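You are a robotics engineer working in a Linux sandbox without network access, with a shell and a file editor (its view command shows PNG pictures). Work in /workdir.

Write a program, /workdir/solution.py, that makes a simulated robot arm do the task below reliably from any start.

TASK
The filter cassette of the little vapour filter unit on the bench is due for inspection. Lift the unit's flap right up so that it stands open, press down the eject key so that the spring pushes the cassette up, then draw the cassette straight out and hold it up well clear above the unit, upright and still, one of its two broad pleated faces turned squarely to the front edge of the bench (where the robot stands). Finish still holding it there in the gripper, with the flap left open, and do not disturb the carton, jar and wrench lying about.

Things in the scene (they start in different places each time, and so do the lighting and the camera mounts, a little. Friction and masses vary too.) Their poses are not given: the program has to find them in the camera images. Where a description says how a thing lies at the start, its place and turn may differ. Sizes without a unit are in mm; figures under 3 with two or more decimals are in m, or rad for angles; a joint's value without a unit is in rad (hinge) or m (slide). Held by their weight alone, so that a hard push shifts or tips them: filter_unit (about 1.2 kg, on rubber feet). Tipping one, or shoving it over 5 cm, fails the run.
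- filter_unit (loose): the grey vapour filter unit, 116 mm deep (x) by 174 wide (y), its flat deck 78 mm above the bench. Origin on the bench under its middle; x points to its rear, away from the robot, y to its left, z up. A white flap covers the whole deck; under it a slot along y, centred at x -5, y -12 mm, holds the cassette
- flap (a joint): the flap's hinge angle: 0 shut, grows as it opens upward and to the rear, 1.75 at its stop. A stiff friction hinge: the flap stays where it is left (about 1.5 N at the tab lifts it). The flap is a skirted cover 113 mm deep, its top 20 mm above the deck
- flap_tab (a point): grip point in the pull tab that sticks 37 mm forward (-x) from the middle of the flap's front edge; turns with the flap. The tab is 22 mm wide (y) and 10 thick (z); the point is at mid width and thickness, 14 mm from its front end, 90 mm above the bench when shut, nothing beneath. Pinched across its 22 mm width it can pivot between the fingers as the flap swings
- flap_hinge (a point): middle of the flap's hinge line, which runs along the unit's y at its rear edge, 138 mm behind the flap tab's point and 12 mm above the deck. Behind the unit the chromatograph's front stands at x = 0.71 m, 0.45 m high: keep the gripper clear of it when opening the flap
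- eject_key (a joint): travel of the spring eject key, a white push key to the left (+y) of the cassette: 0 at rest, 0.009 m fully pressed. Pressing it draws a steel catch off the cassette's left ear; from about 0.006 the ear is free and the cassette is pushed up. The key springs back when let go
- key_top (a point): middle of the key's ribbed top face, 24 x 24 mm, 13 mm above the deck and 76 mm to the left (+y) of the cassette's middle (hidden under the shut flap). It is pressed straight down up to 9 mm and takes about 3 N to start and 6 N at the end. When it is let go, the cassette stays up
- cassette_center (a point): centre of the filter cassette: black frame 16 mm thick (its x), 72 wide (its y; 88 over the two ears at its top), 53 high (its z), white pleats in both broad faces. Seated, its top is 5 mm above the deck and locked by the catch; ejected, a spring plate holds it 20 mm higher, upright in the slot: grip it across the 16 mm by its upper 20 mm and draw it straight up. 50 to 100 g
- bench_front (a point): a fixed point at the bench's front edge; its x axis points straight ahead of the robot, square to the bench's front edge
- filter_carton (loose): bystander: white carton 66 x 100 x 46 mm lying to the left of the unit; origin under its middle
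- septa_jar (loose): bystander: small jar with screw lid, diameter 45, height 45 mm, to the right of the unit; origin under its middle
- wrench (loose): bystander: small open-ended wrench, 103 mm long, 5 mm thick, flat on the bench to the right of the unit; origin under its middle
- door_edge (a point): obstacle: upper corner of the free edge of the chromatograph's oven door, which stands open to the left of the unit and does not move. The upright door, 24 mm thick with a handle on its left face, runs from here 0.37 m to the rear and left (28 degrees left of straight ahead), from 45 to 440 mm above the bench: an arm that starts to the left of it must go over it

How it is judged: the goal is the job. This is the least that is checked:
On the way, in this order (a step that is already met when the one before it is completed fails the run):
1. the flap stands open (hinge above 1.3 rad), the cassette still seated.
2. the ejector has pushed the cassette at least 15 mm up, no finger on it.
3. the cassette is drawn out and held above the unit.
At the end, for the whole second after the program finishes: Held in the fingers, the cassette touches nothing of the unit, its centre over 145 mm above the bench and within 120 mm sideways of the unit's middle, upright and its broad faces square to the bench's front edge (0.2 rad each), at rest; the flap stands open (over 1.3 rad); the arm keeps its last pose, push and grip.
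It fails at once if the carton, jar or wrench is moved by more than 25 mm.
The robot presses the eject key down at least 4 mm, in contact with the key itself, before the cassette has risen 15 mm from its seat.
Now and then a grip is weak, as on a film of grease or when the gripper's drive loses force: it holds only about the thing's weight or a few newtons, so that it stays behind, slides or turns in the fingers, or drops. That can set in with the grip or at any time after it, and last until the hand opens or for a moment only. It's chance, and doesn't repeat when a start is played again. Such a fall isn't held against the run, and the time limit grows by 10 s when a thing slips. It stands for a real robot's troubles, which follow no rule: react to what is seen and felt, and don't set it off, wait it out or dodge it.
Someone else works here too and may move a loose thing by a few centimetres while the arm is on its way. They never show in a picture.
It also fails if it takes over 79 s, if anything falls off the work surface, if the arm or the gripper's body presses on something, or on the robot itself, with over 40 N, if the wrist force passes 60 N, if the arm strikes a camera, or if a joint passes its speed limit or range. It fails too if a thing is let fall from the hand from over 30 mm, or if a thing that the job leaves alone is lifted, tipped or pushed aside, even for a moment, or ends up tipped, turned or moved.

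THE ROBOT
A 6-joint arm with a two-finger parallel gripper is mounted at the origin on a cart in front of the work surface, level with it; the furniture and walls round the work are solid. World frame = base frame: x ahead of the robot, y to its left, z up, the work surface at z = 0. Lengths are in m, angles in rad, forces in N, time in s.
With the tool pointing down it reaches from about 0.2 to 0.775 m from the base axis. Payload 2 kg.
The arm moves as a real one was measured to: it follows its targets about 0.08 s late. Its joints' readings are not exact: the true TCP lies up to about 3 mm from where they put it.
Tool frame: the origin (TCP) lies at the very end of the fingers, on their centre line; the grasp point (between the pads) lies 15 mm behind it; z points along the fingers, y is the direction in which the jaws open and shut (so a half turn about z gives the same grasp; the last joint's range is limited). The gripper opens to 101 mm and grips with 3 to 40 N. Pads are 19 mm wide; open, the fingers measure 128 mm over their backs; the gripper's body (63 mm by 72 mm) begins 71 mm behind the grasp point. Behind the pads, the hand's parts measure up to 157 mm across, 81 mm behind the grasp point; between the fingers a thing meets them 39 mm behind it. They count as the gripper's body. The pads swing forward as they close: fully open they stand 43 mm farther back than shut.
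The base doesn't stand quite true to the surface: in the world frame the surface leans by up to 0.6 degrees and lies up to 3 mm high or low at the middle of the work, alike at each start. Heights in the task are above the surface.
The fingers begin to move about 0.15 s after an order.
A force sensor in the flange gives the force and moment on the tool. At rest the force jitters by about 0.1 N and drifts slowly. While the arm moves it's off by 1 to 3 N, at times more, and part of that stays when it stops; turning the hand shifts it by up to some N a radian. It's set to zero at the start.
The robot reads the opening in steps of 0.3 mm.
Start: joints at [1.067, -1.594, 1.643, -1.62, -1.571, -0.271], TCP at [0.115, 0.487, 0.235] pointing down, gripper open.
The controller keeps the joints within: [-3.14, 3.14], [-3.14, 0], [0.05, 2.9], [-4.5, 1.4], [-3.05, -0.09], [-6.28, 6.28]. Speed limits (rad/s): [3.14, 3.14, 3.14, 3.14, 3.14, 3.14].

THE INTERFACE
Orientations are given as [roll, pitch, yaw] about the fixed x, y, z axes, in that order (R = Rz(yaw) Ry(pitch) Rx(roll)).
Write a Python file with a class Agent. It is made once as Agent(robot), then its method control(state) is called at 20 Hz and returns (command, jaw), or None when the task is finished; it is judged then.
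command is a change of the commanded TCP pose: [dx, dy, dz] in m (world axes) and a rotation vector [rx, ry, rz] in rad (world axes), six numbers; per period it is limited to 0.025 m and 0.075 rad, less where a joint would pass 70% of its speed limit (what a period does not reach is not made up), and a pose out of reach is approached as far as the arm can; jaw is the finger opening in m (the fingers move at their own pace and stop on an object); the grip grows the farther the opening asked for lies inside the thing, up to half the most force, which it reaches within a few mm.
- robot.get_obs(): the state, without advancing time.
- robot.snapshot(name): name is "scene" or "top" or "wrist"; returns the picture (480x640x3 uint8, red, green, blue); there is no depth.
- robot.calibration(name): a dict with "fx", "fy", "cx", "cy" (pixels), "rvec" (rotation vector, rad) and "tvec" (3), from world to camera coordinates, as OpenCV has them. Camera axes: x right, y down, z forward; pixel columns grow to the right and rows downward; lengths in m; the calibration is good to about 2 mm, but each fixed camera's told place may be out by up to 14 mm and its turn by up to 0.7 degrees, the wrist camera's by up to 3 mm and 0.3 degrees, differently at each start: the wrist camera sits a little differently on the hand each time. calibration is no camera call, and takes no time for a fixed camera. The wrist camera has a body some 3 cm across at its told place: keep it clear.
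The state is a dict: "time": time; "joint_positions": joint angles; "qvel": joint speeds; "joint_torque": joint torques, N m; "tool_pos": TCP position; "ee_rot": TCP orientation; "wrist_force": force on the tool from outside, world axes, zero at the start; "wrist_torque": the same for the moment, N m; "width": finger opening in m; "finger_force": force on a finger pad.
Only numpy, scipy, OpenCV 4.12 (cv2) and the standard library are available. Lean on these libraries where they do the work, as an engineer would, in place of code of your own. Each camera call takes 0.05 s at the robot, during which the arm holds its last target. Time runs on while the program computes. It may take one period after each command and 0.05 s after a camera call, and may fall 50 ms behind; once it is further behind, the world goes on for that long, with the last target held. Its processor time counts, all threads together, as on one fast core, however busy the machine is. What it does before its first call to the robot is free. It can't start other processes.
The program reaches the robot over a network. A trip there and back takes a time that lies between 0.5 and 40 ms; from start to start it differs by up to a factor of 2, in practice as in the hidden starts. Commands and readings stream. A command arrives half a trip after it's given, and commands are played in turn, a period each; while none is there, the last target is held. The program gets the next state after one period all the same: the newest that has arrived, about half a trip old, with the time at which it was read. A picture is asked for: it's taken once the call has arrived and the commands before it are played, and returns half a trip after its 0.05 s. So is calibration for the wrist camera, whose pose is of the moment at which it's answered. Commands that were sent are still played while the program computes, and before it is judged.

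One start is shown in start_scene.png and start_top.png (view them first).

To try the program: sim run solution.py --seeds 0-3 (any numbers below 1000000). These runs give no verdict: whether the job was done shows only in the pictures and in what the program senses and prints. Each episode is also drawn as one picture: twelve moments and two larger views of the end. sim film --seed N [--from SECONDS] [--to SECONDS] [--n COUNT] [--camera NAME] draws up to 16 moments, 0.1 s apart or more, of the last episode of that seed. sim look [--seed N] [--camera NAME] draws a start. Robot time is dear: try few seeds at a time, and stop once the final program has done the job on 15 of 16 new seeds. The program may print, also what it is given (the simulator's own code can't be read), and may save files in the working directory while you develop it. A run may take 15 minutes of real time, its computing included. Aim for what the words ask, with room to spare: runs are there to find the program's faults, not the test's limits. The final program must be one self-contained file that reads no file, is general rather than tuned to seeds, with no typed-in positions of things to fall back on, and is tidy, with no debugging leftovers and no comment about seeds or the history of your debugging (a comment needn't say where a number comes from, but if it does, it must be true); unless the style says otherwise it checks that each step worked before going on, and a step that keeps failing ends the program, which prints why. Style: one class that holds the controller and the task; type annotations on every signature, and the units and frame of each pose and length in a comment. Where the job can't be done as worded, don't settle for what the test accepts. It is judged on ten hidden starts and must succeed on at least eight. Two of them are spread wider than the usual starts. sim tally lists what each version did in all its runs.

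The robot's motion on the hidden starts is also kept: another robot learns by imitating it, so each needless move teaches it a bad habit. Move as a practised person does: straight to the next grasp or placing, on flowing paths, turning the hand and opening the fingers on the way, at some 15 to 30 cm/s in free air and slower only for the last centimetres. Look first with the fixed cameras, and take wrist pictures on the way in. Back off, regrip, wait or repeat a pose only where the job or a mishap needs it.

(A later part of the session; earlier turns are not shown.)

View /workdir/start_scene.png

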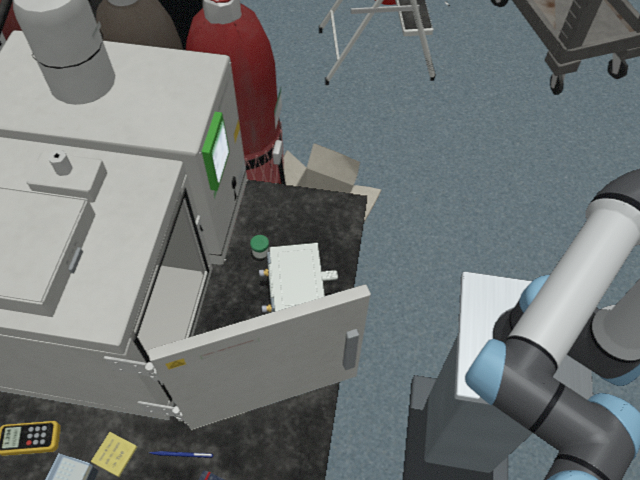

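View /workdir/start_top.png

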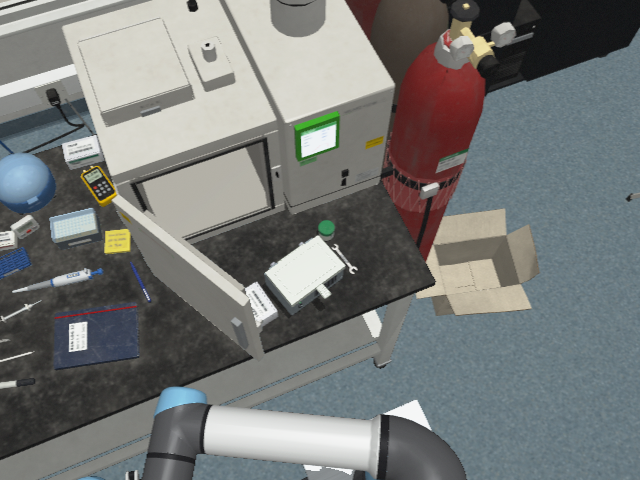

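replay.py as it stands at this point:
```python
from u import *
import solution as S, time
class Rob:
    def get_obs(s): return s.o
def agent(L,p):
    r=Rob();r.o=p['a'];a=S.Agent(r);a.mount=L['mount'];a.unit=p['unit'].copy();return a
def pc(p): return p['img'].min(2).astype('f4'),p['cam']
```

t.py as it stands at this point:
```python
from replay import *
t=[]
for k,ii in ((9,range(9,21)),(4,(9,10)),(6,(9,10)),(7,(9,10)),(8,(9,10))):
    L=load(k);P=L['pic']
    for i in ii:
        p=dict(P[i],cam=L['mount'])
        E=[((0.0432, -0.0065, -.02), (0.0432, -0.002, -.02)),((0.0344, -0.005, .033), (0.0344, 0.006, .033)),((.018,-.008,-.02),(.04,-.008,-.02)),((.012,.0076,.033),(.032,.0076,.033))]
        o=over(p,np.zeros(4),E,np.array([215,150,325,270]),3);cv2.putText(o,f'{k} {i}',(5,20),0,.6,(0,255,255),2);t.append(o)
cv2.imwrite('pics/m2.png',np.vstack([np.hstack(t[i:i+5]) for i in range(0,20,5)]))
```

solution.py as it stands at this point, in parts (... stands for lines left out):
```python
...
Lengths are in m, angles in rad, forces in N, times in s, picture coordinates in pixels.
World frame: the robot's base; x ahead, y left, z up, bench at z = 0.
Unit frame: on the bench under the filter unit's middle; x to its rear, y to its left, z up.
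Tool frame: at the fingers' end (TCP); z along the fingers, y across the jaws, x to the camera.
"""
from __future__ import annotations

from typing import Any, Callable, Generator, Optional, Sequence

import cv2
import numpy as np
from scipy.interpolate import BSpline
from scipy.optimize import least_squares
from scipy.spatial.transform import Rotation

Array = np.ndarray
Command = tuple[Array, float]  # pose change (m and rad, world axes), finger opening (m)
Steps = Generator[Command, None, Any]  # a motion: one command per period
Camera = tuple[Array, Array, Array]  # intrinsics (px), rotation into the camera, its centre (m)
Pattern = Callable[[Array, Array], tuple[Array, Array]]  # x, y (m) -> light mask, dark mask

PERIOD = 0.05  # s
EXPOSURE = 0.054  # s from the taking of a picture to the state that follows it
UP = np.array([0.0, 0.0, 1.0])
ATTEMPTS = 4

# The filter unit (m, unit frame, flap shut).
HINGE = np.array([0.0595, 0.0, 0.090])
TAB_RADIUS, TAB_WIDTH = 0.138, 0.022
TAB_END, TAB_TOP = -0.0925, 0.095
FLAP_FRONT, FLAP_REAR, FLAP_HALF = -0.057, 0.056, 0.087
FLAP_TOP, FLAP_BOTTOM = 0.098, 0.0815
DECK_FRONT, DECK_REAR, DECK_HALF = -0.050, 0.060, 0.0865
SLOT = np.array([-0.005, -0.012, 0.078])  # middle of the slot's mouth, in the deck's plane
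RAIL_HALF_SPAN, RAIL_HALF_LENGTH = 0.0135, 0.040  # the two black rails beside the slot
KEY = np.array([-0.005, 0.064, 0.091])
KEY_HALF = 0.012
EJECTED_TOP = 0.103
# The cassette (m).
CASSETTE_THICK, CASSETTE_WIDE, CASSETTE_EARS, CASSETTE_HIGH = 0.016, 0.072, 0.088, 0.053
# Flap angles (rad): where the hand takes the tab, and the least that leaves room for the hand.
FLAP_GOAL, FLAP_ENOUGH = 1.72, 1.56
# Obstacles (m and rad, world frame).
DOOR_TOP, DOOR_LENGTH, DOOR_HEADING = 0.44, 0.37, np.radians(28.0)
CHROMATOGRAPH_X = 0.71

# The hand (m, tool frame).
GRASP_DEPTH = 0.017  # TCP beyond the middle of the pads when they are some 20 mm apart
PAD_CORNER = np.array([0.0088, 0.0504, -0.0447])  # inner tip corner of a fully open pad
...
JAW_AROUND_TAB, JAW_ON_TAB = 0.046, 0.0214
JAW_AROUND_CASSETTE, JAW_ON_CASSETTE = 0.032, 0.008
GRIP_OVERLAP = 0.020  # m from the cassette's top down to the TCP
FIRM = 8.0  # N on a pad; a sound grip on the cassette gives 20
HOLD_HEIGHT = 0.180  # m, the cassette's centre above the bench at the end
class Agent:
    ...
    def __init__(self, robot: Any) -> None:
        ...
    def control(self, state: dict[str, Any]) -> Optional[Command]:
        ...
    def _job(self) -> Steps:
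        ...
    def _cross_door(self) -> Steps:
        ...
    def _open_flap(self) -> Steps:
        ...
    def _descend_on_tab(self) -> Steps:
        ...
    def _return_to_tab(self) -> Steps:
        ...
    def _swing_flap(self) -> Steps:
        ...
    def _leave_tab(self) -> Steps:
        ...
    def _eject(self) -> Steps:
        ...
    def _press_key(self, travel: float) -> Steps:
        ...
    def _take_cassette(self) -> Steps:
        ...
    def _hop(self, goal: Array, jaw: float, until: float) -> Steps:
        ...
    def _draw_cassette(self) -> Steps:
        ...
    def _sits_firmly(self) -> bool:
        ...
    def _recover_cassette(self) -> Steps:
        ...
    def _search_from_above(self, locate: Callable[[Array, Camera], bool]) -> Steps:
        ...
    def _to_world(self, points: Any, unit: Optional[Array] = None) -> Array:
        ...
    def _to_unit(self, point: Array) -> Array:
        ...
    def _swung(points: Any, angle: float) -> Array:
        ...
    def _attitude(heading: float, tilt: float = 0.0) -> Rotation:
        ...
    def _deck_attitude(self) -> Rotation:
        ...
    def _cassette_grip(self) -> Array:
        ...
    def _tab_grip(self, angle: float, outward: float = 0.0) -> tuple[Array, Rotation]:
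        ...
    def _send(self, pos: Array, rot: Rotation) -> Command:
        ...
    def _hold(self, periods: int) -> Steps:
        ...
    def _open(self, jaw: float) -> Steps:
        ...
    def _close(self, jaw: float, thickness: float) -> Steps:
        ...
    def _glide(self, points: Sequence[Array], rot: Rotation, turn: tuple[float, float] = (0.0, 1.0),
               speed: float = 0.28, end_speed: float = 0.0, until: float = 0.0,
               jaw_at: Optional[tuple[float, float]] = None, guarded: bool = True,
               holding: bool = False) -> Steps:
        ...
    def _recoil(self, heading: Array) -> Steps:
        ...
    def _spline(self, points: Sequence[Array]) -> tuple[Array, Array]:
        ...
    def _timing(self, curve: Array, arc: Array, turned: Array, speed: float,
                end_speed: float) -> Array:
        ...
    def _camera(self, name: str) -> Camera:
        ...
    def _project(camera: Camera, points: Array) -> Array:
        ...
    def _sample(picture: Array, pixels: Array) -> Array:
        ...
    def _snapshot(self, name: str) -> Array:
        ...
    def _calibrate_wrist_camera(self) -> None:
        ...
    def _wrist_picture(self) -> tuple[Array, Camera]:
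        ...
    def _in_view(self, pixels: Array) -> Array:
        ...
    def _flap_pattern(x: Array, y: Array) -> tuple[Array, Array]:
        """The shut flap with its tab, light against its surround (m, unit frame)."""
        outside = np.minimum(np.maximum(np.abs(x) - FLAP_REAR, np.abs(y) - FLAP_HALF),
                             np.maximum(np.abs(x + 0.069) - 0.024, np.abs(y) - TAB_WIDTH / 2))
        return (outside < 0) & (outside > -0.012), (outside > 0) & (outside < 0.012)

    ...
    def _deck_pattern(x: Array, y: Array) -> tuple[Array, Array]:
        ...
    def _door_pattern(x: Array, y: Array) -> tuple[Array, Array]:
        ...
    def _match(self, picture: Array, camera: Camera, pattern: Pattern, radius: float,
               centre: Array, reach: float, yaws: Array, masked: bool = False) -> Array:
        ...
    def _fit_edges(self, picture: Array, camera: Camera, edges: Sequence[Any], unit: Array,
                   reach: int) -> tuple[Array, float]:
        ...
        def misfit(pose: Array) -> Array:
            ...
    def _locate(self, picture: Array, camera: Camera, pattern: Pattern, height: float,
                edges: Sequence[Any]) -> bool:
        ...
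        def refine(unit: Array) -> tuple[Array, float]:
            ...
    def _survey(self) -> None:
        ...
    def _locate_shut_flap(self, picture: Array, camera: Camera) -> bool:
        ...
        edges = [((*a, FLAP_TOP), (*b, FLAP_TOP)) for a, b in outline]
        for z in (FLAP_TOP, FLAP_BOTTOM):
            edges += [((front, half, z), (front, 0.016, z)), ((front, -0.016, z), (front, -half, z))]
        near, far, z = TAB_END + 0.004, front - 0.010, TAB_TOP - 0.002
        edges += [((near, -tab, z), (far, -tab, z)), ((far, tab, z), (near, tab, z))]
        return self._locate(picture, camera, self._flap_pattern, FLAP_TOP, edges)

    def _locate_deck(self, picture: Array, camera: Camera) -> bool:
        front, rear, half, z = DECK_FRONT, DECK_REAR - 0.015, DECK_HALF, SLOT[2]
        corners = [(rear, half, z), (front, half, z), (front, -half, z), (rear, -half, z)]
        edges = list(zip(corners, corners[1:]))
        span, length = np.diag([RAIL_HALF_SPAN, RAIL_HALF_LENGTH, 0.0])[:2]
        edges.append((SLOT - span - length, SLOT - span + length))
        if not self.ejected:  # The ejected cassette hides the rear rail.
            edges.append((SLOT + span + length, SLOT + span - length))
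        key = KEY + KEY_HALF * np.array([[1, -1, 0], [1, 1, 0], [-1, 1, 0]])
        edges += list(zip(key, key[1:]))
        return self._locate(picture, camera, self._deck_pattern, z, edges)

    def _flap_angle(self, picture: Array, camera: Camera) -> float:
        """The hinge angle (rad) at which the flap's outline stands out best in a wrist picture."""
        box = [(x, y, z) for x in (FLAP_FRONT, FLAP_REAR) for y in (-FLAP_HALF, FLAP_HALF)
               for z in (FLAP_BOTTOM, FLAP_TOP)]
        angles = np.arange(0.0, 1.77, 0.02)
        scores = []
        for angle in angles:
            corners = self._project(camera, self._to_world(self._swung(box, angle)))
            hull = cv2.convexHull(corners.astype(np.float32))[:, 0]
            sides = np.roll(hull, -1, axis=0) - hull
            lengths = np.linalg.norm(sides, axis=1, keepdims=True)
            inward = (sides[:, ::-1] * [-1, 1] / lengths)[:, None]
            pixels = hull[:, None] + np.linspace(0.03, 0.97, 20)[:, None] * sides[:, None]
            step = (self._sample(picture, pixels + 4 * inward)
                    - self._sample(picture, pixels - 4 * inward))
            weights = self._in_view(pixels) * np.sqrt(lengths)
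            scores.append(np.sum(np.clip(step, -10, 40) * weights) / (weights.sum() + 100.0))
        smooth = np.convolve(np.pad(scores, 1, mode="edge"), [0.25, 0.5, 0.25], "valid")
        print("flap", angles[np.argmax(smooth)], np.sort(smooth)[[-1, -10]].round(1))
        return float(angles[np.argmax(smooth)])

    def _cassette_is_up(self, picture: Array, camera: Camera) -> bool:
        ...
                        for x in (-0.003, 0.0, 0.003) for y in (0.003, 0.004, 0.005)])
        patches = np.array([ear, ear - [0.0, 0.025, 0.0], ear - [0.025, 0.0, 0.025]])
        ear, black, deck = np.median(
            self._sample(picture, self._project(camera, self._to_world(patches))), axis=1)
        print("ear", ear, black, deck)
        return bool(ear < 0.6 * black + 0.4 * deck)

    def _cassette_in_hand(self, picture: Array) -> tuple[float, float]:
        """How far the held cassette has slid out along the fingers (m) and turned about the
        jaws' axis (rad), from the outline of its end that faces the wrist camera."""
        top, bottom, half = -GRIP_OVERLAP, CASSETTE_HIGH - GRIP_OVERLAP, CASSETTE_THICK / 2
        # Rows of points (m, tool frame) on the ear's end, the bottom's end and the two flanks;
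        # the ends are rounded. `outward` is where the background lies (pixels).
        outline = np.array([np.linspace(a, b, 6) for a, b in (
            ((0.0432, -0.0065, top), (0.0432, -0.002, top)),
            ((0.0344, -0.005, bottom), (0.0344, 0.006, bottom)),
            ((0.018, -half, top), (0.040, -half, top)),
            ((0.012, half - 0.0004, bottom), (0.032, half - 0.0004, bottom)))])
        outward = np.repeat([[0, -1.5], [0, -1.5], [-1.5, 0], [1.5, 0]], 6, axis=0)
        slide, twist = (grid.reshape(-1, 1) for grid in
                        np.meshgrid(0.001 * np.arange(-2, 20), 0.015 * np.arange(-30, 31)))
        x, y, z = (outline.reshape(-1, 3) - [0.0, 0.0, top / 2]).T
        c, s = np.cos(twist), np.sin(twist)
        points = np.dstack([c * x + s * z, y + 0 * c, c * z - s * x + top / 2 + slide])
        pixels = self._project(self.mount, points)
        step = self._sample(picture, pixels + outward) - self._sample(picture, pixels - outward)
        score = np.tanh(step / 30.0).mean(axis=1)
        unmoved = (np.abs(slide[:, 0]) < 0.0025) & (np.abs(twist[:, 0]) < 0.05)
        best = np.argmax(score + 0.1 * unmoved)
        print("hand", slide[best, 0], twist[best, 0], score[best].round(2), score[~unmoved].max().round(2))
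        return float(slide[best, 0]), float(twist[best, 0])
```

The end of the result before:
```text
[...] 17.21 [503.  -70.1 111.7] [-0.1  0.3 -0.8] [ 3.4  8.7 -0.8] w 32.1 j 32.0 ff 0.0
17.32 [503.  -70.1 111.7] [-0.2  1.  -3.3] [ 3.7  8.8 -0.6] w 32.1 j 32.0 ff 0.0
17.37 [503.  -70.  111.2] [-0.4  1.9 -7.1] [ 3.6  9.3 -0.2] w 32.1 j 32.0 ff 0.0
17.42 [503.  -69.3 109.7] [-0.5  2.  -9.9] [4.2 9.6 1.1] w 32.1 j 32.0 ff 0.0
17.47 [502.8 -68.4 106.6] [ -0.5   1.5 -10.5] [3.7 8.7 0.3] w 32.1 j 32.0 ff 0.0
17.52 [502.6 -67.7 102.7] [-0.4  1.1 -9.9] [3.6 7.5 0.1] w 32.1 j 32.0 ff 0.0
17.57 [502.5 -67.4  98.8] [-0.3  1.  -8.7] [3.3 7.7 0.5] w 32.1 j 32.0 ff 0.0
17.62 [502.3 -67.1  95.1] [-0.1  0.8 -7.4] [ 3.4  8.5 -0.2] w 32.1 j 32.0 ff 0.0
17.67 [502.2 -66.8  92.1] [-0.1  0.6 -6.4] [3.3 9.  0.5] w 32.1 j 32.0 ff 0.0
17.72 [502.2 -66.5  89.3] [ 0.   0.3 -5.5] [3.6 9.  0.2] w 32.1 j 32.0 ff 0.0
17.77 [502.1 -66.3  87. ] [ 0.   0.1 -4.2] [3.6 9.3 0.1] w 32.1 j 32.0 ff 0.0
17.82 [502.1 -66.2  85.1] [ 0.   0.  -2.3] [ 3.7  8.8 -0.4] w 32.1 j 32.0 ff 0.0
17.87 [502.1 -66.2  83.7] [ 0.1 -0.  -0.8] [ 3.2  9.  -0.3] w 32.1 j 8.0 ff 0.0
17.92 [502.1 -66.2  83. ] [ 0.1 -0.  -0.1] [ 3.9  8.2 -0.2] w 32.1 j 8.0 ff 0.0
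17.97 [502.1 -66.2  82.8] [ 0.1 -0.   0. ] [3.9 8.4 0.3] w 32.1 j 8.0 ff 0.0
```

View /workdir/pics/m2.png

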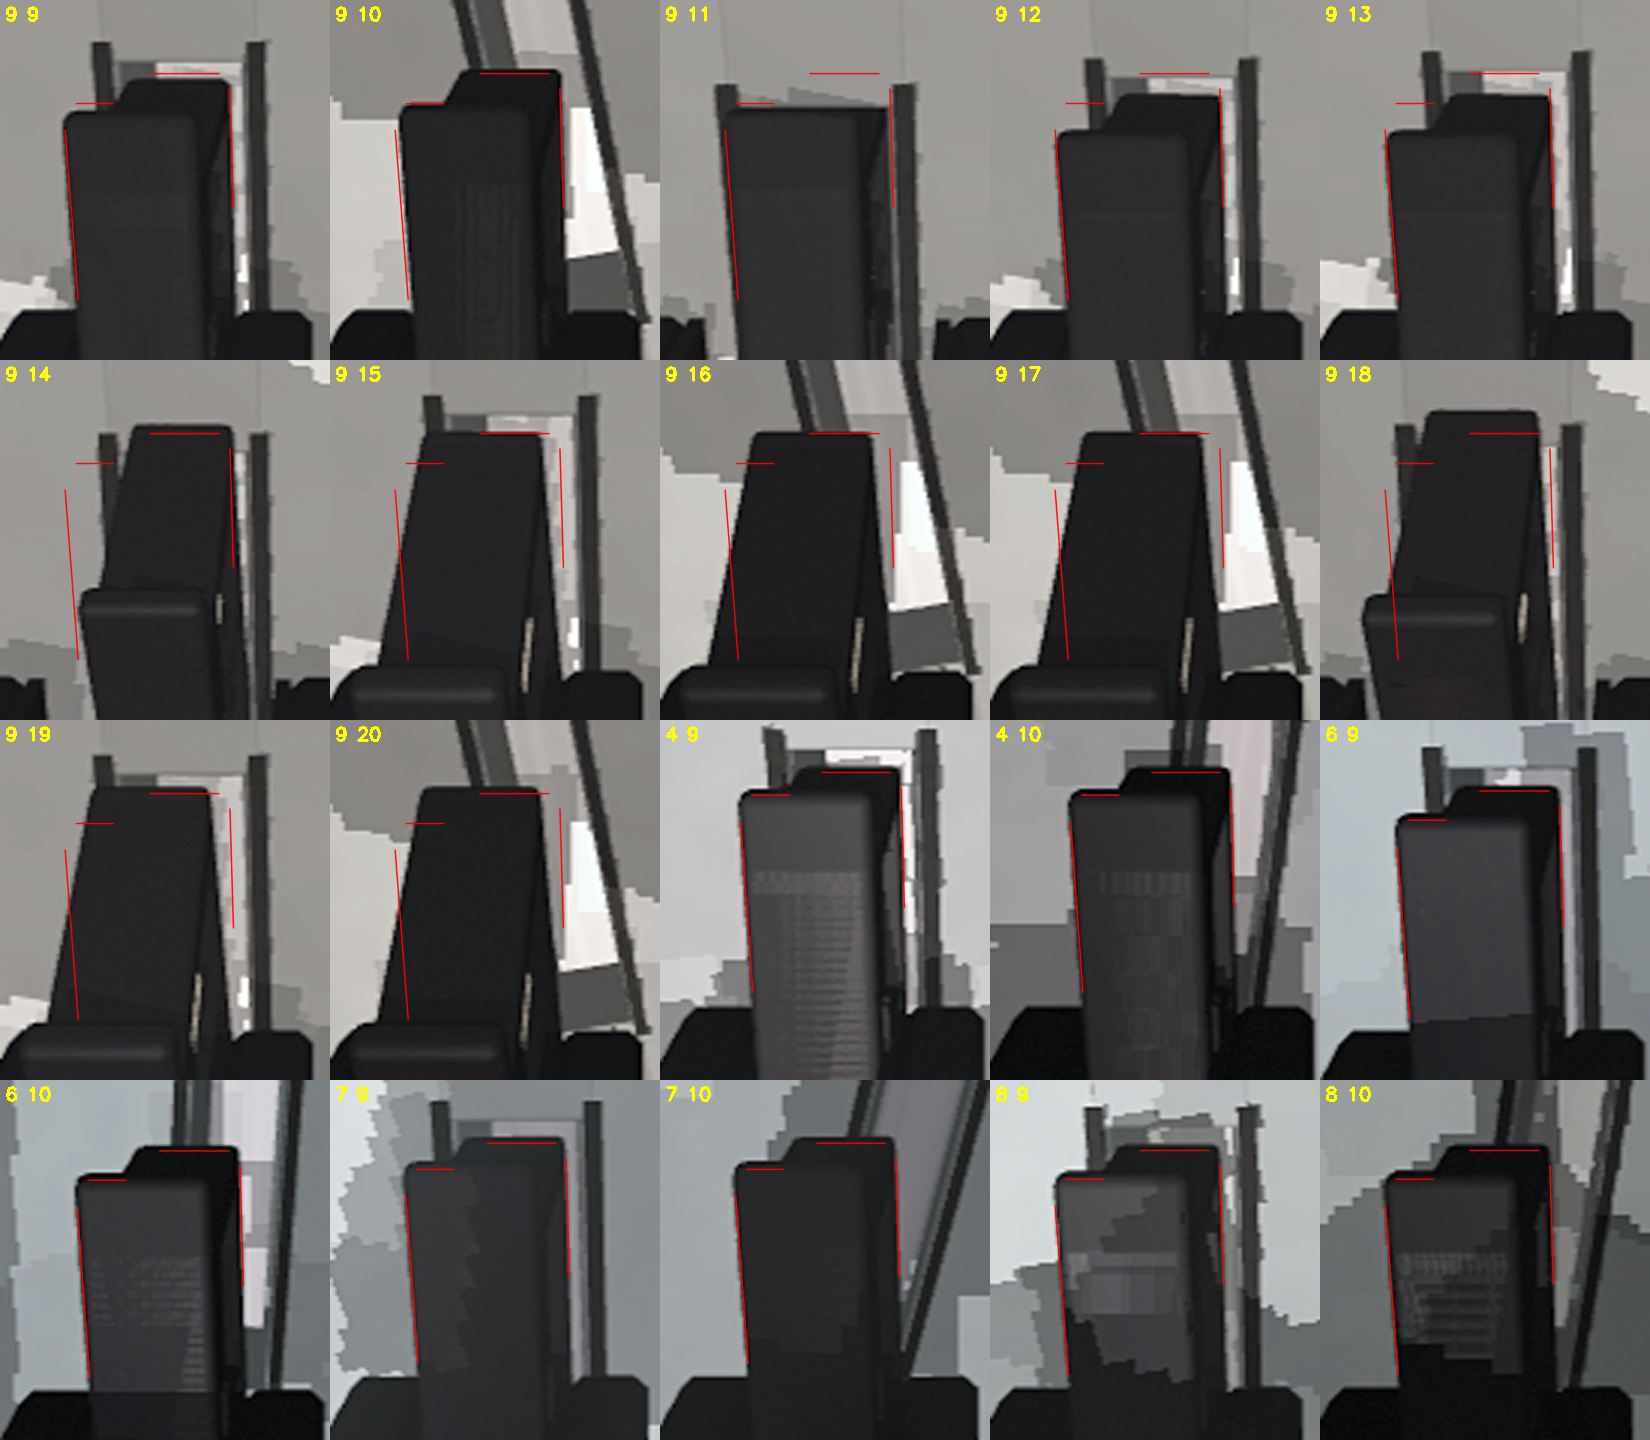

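```bash
cd /workdir; python3 - <<'E'
s=open('solution.py').read()
def rep(a,b):
    global s
    assert s.count(a)==1,(s.count(a),a);s=s.replace(a,b)
rep("import least_squares","import differential_evolution, least_squares")
rep("np.array([0.0595, 0.0, 0.090])","np.array([0.0625, 0.0, 0.090])")
rep("-0.0925, 0.095","-0.0895, 0.095")
rep("-0.057, 0.056, 0.087","-0.054, 0.059, 0.087")
rep('''        outside = np.minimum(np.maximum(np.abs(x) - FLAP_REAR, np.abs(y) - FLAP_HALF),
                             np.maximum(np.abs(x + 0.069) - 0.024, np.abs(y) - TAB_WIDTH / 2))
''','''        cover = np.maximum.reduce([FLAP_FRONT - x, x - FLAP_REAR, np.abs(y) - FLAP_HALF])
        tab = np.maximum.reduce([TAB_END - x, x, np.abs(y) - TAB_WIDTH / 2])
        outside = np.minimum(cover, tab)
''')
a=s.index("    def _locate_deck(");b=s.index("    def _flap_angle(")
s=s[:a]+'''    def _locate_deck(self, picture: Array, camera: Camera) -> bool:
        front, rear, half, z = DECK_FRONT, DECK_REAR - 0.015, DECK_HALF, SLOT[2]
        corners = [(rear, half, z), (front, half, z), (front, -half, z), (rear, -half, z)]
        edges = list(zip(corners, corners[1:]))
        if self._to_unit(camera[2])[1] < 0.005 - half:  # The right wall would blur that edge.
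            edges.pop()
        span, length = np.diag([RAIL_HALF_SPAN, RAIL_HALF_LENGTH, 0.0])[:2]
        edges.append((SLOT - span - length, SLOT - span + length))
        if self.ejected:  # The cassette hides the rear rail, and shows its right ear's end.
            ear = np.array([SLOT[0], SLOT[1] - CASSETTE_EARS / 2, EJECTED_TOP])
            edges += [(ear + 0.4 * span, ear), (ear, ear - 0.4 * span)]
        else:
            key = KEY + KEY_HALF * np.array([[1, -1, 0], [1, 1, 0], [-1, 1, 0]])
            edges += [(SLOT + span + length, SLOT + span - length), *zip(key, key[1:])]
        return self._locate(picture, camera, self._deck_pattern, z, edges)

'''+s[b:]
a=s.index("    def _cassette_in_hand(")
s=s[:a]+'''    def _fit_cassette(self, picture: Array, camera: Camera, low: Sequence[float],
                      high: Sequence[float], effort: int, floor: float) -> tuple[Array, float]:
        """Fit the cassette's dark outline in a wrist picture; also gives the share that agrees.

        Everything is in the frame of a tool that grips the cassette properly where it is expected:
        the camera; the result and its bounds, a shift (m) and a rotation vector (rad); and `floor`,
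        the z (m) beyond which the cassette is hidden in the slot.
        """
        ear, body = CASSETTE_EARS / 2, CASSETTE_WIDE / 2
        half = np.array([(ear, 0.0), (ear, 0.005), (body, 0.005), (body - 0.0008, CASSETTE_HIGH)])
        profile = np.vstack([half, half[::-1] * [-1, 1]]) - [0.0, GRIP_OVERLAP]
        vertices = np.vstack([np.insert(profile, 1, y * CASSETTE_THICK, axis=1) for y in (-0.5, 0.5)])
        # The prism's 24 edges, and the sense in which each of its 10 faces runs along them.
        ring, same, zeros = np.arange(8), np.eye(8), np.zeros((1, 8))
        start = np.r_[ring, ring + 8, ring]
        end = np.r_[np.roll(ring, -1), np.roll(ring, -1) + 8, ring + 8]
        faces = np.block([[zeros + 1, zeros, zeros], [zeros, zeros - 1, zeros],
                          [-same, same, same - np.roll(same, 1, axis=1)]])
        along = (np.arange(8)[:, None] + 0.5) / 8

        def outline(poses: Array) -> tuple[Array, Array]:
            """For each pose (a column), the outline's length that agrees, and that in view (px)."""
            turns = Rotation.from_rotvec(poses[3:].T).as_matrix()
            points = vertices @ turns.transpose(0, 2, 1) + poses[:3].T[:, None]
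            pixels = self._project(camera, points)
            a, b = pixels[:, start], pixels[:, end]
            areas = (a[..., 0] * b[..., 1] - a[..., 1] * b[..., 0]) @ faces.T
            senses = (areas > 0) @ faces  # Edges between two faces turned alike cancel.
            pose, edge = np.nonzero(senses)
            a, side = a[pose, edge], (b - a)[pose, edge]
            length = np.linalg.norm(side, axis=1) + 1e-6
            outward = (side[:, ::-1] * [1, -1] * (senses[pose, edge] / length)[:, None])[:, None]
            spots = a[:, None] + along * side[:, None]
            z0, z1 = points[pose, start[edge], 2], points[pose, end[edge], 2]
            seen = self._in_view(spots) & ((z0 + along * (z1 - z0)).T < floor)
            step = np.mean([np.tanh((self._sample(picture, spots + reach * outward)
                                     - self._sample(picture, spots - reach * outward)) / 40.0)
                            for reach in (1.0, 3.0, 7.0)], axis=0)
            return tuple(np.bincount(pose, length * share.mean(axis=1), poses.shape[1])
                         for share in (seen * step, seen))

        def cost(poses: Array) -> Array:
            agreeing, in_view = outline(poses)
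            return 0.25 * in_view - agreeing

        fit = differential_evolution(cost, list(zip(low, high)), popsize=effort, maxiter=2 * effort,
                                     x0=np.clip(0.0, low, high), seed=0, tol=0.0, polish=False,
                                     recombination=0.9, updating="deferred", vectorized=True)
        agreeing, in_view = outline(fit.x[:, None])
        print("cassette", (fit.x * 1000).round(1), -fit.fun.round(1), (agreeing / in_view).round(2))
        return fit.x, float(agreeing[0] / (in_view[0] + 1.0))
'''
open('solution.py','w').write(s)
E
cat > t.py <<'E'
from replay import *
t=[]
def model(x):
    E=box((-.036,-.008,-.015),(.036,.008,.033))+box((-.044,-.008,-.02),(.044,.008,-.015))
    return [R.from_rotvec(x[3:]).apply(e)+x[:3] for e in E]
for k,ii in ((9,(9,10,12,13,15,16,19,20)),(4,(9,10)),(6,(9,10)),(7,(9,10)),(8,(9,10)),(3,(10,11)),(5,(9,10))):
    L=load(k);P=L['pic']
    for i in ii:
        a=agent(L,P[i]);t0=time.process_time();print(k,i,end=' ')
        x,q=a._fit_cassette(pc(P[i])[0],L['mount'],[-.005,-.001,-.004,0,-.12,0],[.005,.001,.018,0,.12,0],12,1)
        if q<.6 or abs(x[4])>.1: x,q=a._fit_cassette(pc(P[i])[0],L['mount'],[-.025,-.001,-.015,0,-.7,0],[.025,.001,.02,0,.7,0],30,1)
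        p=dict(P[i],cam=L['mount'])
        o=over(p,np.zeros(4),model(x),np.array([215,150,325,270]),3);cv2.putText(o,f'{k} {i} {time.process_time()-t0:.3f}',(5,20),0,.6,(0,255,255),2);t.append(o)
cv2.imwrite('pics/m2.png',np.vstack([np.hstack(t[i:i+5]) for i in range(0,20,5)]))
E
python3 t.py
```

View /workdir/pics/m2.png

```text
9 9 cassette [ -0.3  -1.    0.8   0.  -64.8   0. ] 121.7 [0.64]
9 10 cassette [  0.5  -0.2   3.1   0.  -53.2   0. ] 146.3 [0.7]
9 12 cassette [ -2.7  -0.8   1.4   0.  -70.6   0. ] 127.9 [0.66]
9 13 cassette [ -2.6  -0.8   1.4   0.  -66.6   0. ] 135.8 [0.68]
9 15 cassette [ -2.5  -1.   -2.8   0.  119.7   0. ] 78.2 [0.49]
cassette [ -3.9  -0.2 -12.6   0.  447.1   0. ] 140.3 [0.88]
9 16 cassette [  0.8  -0.7   0.5   0.  -35.5   0. ] 104.6 [0.56]
cassette [ -3.9  -0.3 -12.5   0.  447.5   0. ] 138.7 [0.87]
9 19 cassette [  1.2  -1.    1.1   0.  -37.3   0. ] 91.8 [0.53]
cassette [ -2.9   0.1 -14.8   0.  446.4   0. ] 140.8 [0.87]
9 20 cassette [  2.4  -0.1  -3.7   0.  -30.9   0. ] 105.6 [0.56]
cassette [ -2.9   0.  -15.    0.  444.9   0. ] 139.9 [0.87]
4 9 cassette [  2.9   0.1  -2.6   0.  -75.1   0. ] 135.0 [0.67]
4 10 cassette [  2.9   0.2  -3.8   0.  -73.7   0. ] 138.2 [0.68]
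6 9 cassette [  0.6  -1.    3.2   0.  -49.3   0. ] 139.6 [0.67]
6 10 cassette [  2.2  -0.5   0.4   0.  -69.5   0. ] 149.7 [0.7]
7 9 cassette [  0.7  -0.9   1.3   0.  -29.6   0. ] 125.3 [0.63]
7 10 cassette [  2.    0.1  -4.    0.  -26.4   0. ] 120.6 [0.63]
8 9 cassette [   4.     0.1   -3.6    0.  -115.5    0. ] 127.1 [0.65]
cassette [   2.9   -0.9    2.2    0.  -104.4    0. ] 133.6 [0.66]
8 10 cassette [  1.9  -0.3   0.2   0.  -59.5   0. ] 130.9 [0.64]
3 10 cassette [  0.1  -1.    2.5   0.  -45.4   0. ] 139.5 [0.68]
3 11 cassette [  1.2   0.2  -2.1   0.  -69.2   0. ] 142.4 [0.7]
5 9 cassette [  0.5  -1.    1.7   0.  -38.    0. ] 109.7 [0.58]
cassette [  0.5  -1.    1.7   0.  -38.7   0. ] 110.2 [0.58]
5 10 cassette [  1.3  -0.   -3.3   0.  -50.1   0. ] 109.7 [0.59]
cassette [  1.3  -0.1  -3.    0.  -50.    0. ] 109.9 [0.59]
```

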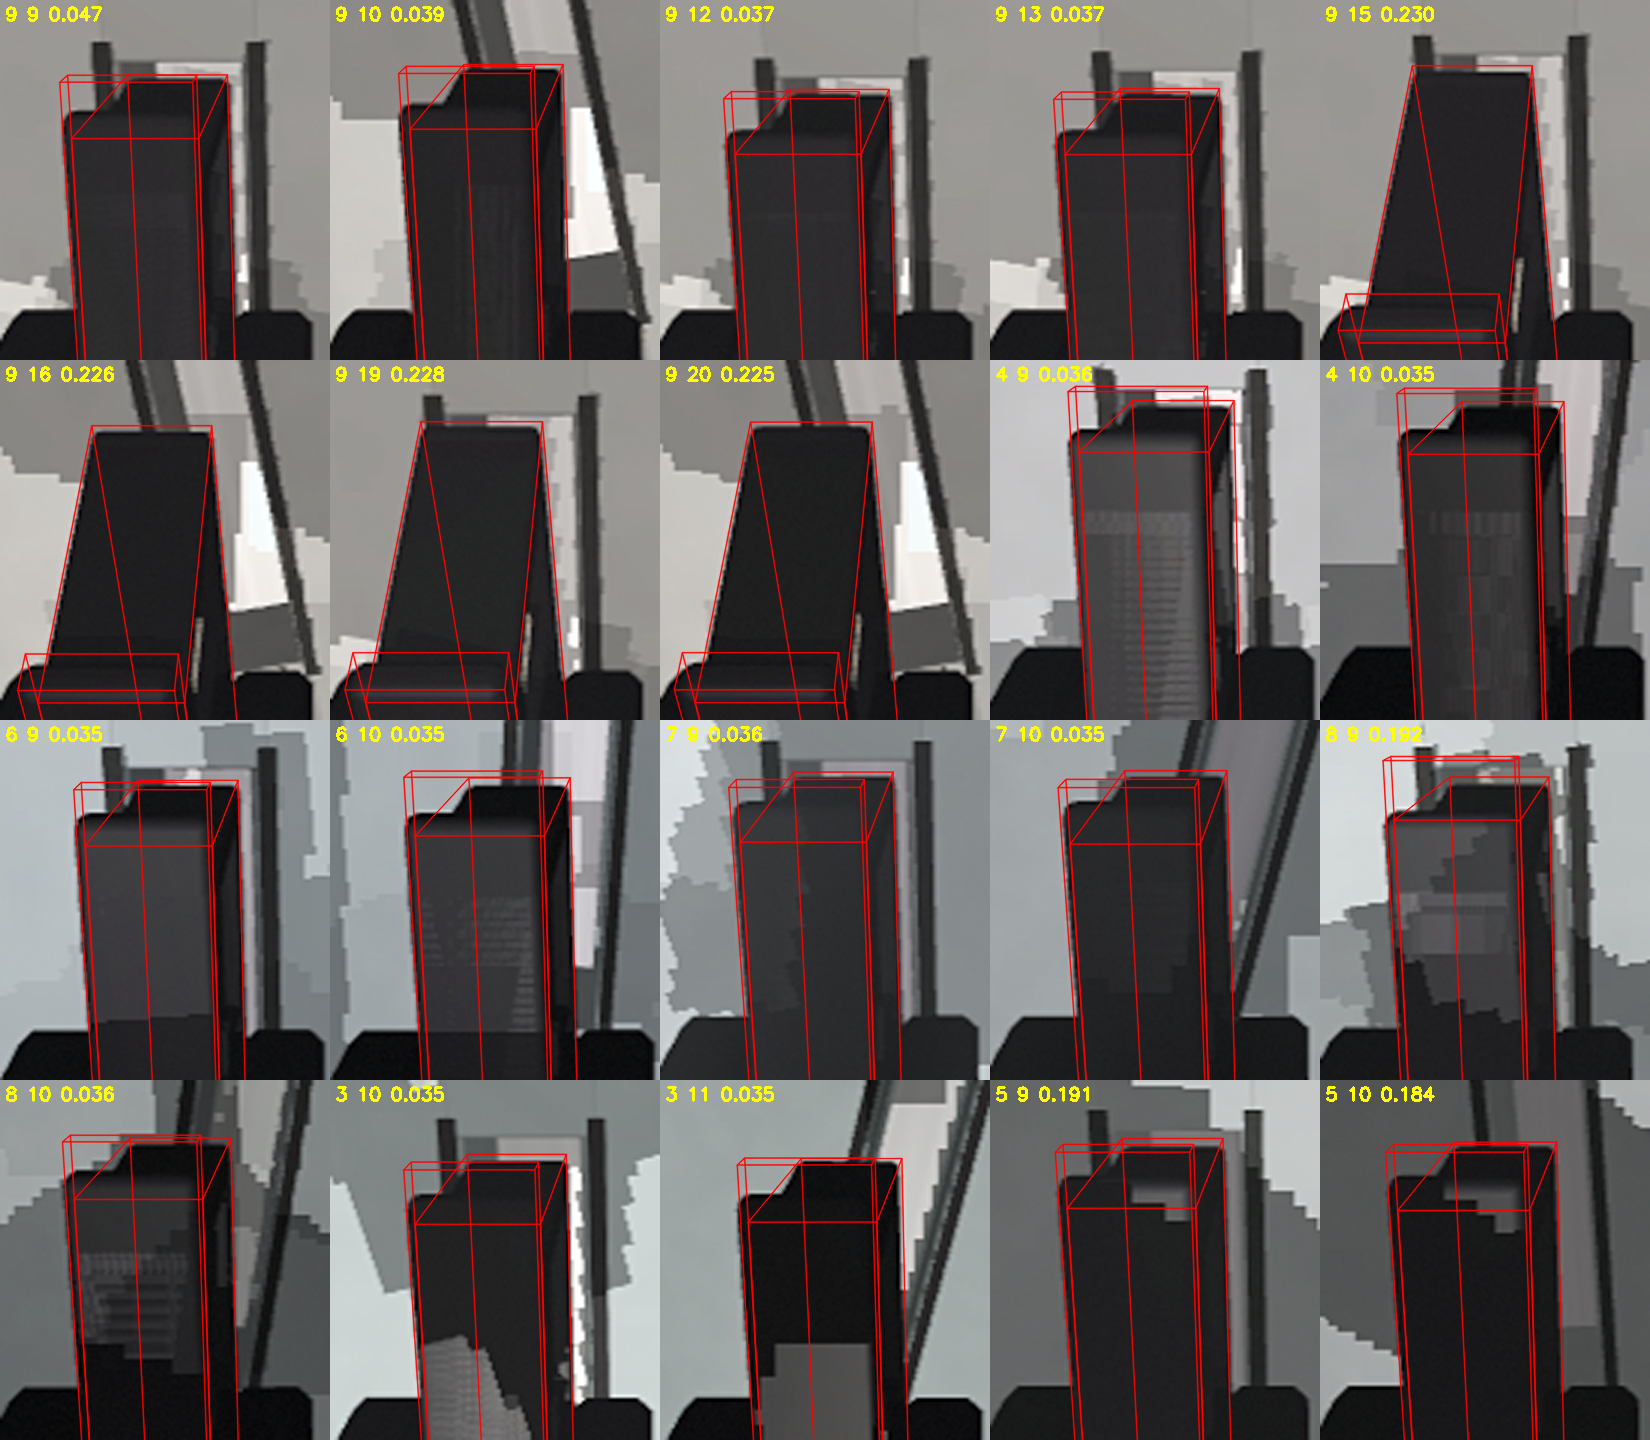

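```bash
cd /workdir; python3 - <<'E'
s=open('solution.py').read()
a=s.index("        ear, body = CASSETTE_EARS / 2");b=s.index("        def cost(")
s=s[:a]+'''        # Two boxes, the bar with the ears and the body; each of their 24 edges is told by its box,
        # and by which two faces it joins (-1 or 1 on those axes, 0 on the axis it runs along).
        halves = np.array([[CASSETTE_EARS, CASSETTE_THICK, 2 * EAR_HIGH],
                           [CASSETTE_WIDE, CASSETTE_THICK, CASSETTE_HIGH]]) / 2
        halves[:, 2] = EAR_HIGH / 2, (CASSETTE_HIGH - EAR_HIGH) / 2
        centres = np.outer(halves[:, 2] + [0.0, EAR_HIGH] - GRIP_OVERLAP, UP)
        halves -= ROUNDING
        faces = np.array([f for f in product((-1, 0, 1), repeat=3) if f.count(0) == 1] * 2)
        box = np.repeat([0, 1], 12)
        along = np.linspace(-0.9, 0.9, 10)[:, None]
        points = centres[box, None] + halves[box, None] * (faces[:, None] + along * (faces == 0)[:, None])

        def outline(poses: Array) -> tuple[Array, Array]:
            """For each pose (a column), the outline's length that agrees, and that in view (px)."""
            shifts, turns = poses[:3].T, Rotation.from_rotvec(poses[3:].T).as_matrix()
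            eyes = np.einsum("pi,pij->pj", camera[2] - shifts, turns)  # in the cassette's frame
            facing = (eyes[:, None] - centres[box]) * faces > halves[box]
            pose, edge = np.nonzero(facing.sum(axis=2) == 1)
            eye, other = eyes[pose, None], 1 - box[edge, None]
            near, far = ((centres[other] + side * (halves[other] + 2 * ROUNDING) - eye)
                         / (points[edge] - eye) for side in (-1, 1))
            covered = np.minimum(near, far).max(axis=2) < np.maximum(near, far).min(axis=2)
            placed = np.concatenate([points[edge], centres[box[edge], None]], axis=1)
            placed = placed @ turns[pose].transpose(0, 2, 1) + shifts[pose, None]
            spots, middle = np.split(self._project(camera, placed), [-1], axis=1)
            normal = (spots[:, -1:] - spots[:, :1])[..., ::-1] * [1, -1]
            length = np.linalg.norm(normal, axis=2, keepdims=True) + 1e-6
            outward = normal / length * np.sign(np.sum(normal * (spots[:, :1] - middle), 2, keepdims=True))
            seen = self._in_view(spots) & ~covered & (placed[:, :-1, 2] < floor)
            step = np.mean([np.tanh((self._sample(picture, spots + reach * outward)
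                                     - self._sample(picture, spots - reach * outward)) / 40.0)
                            for reach in (0.7, 2.0, 6.0)], axis=0)
            return tuple(np.bincount(pose, length.ravel() * share.mean(axis=1), len(shifts))
                         for share in (seen * step, seen))

'''+s[b:]
s=s.replace("# Flap angles","EAR_HIGH = 0.005\nROUNDING = 0.0002  # by which its rounded edges draw its outline in\n# Flap angles")
s=s.replace("from typing","from itertools import product\nfrom typing")
open('solution.py','w').write(s)
E
python3 t.py
```

View /workdir/pics/m2.png

```text
9 9 cassette [-1.9 -0.2 -1.5  0.  12.1  0. ] 113.1 [0.91]
9 10 cassette [-2.2 -0.4  4.6  0.  33.5  0. ] 126.1 [0.96]
9 12 cassette [ -2.4   0.   -3.9   0.  -45.9   0. ] 103.7 [0.86]
9 13 cassette [-3.9  0.2 -3.7  0.  10.1  0. ] 106.0 [0.93]
9 15 cassette [  -0.5   -1.     1.2    0.  -100.9    0. ] 64.2 [0.64]
cassette [ -4.1   0.2 -14.9   0.  523.1   0. ] 122.0 [0.94]
9 16 cassette [  -2.2    0.2    6.9    0.  -116.6    0. ] 58.8 [0.62]
cassette [ -4.1   0.3 -15.    0.  523.9   0. ] 120.3 [0.93]
9 19 cassette [  -0.    -1.     0.4    0.  -116.8    0. ] 66.0 [0.64]
cassette [ -3.3   0.1 -15.    0.  502.9   0. ] 123.9 [0.96]
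9 20 cassette [  -0.9    0.4    4.4    0.  -116.1    0. ] 58.9 [0.62]
cassette [ -3.3   0.2 -15.    0.  500.3   0. ] 121.6 [0.94]
4 9 cassette [-0.4 -0.2 -1.3  0.  10.1  0. ] 114.8 [0.93]
4 10 cassette [ 0.2  0.3 -4.   0.  11.5  0. ] 111.6 [0.9]
6 9 cassette [-0.4 -0.2 -1.2  0.   5.1  0. ] 117.8 [0.94]
6 10 cassette [ 0.2  0.3 -4.   0.   8.9  0. ] 122.4 [0.96]
7 9 cassette [-0.2 -0.2 -1.2  0.   6.   0. ] 108.1 [0.9]
7 10 cassette [ 0.4  0.3 -4.   0.   9.4  0. ] 110.4 [0.9]
8 9 cassette [-0.1 -0.  -1.6  0.  -1.8  0. ] 107.6 [0.89]
8 10 cassette [ 0.   0.2 -2.8  0.   4.7  0. ] 109.4 [0.89]
3 10 cassette [-1.   0.1 -2.6  0.  10.9  0. ] 115.4 [0.92]
3 11 cassette [-0.9  0.1 -2.5  0.  14.7  0. ] 121.8 [0.96]
5 9 cassette [-1.1 -0.3 -1.4  0.  10.5  0. ] 106.6 [0.88]
5 10 cassette [-0.6  0.1 -3.7  0.  10.   0. ] 109.5 [0.89]
```

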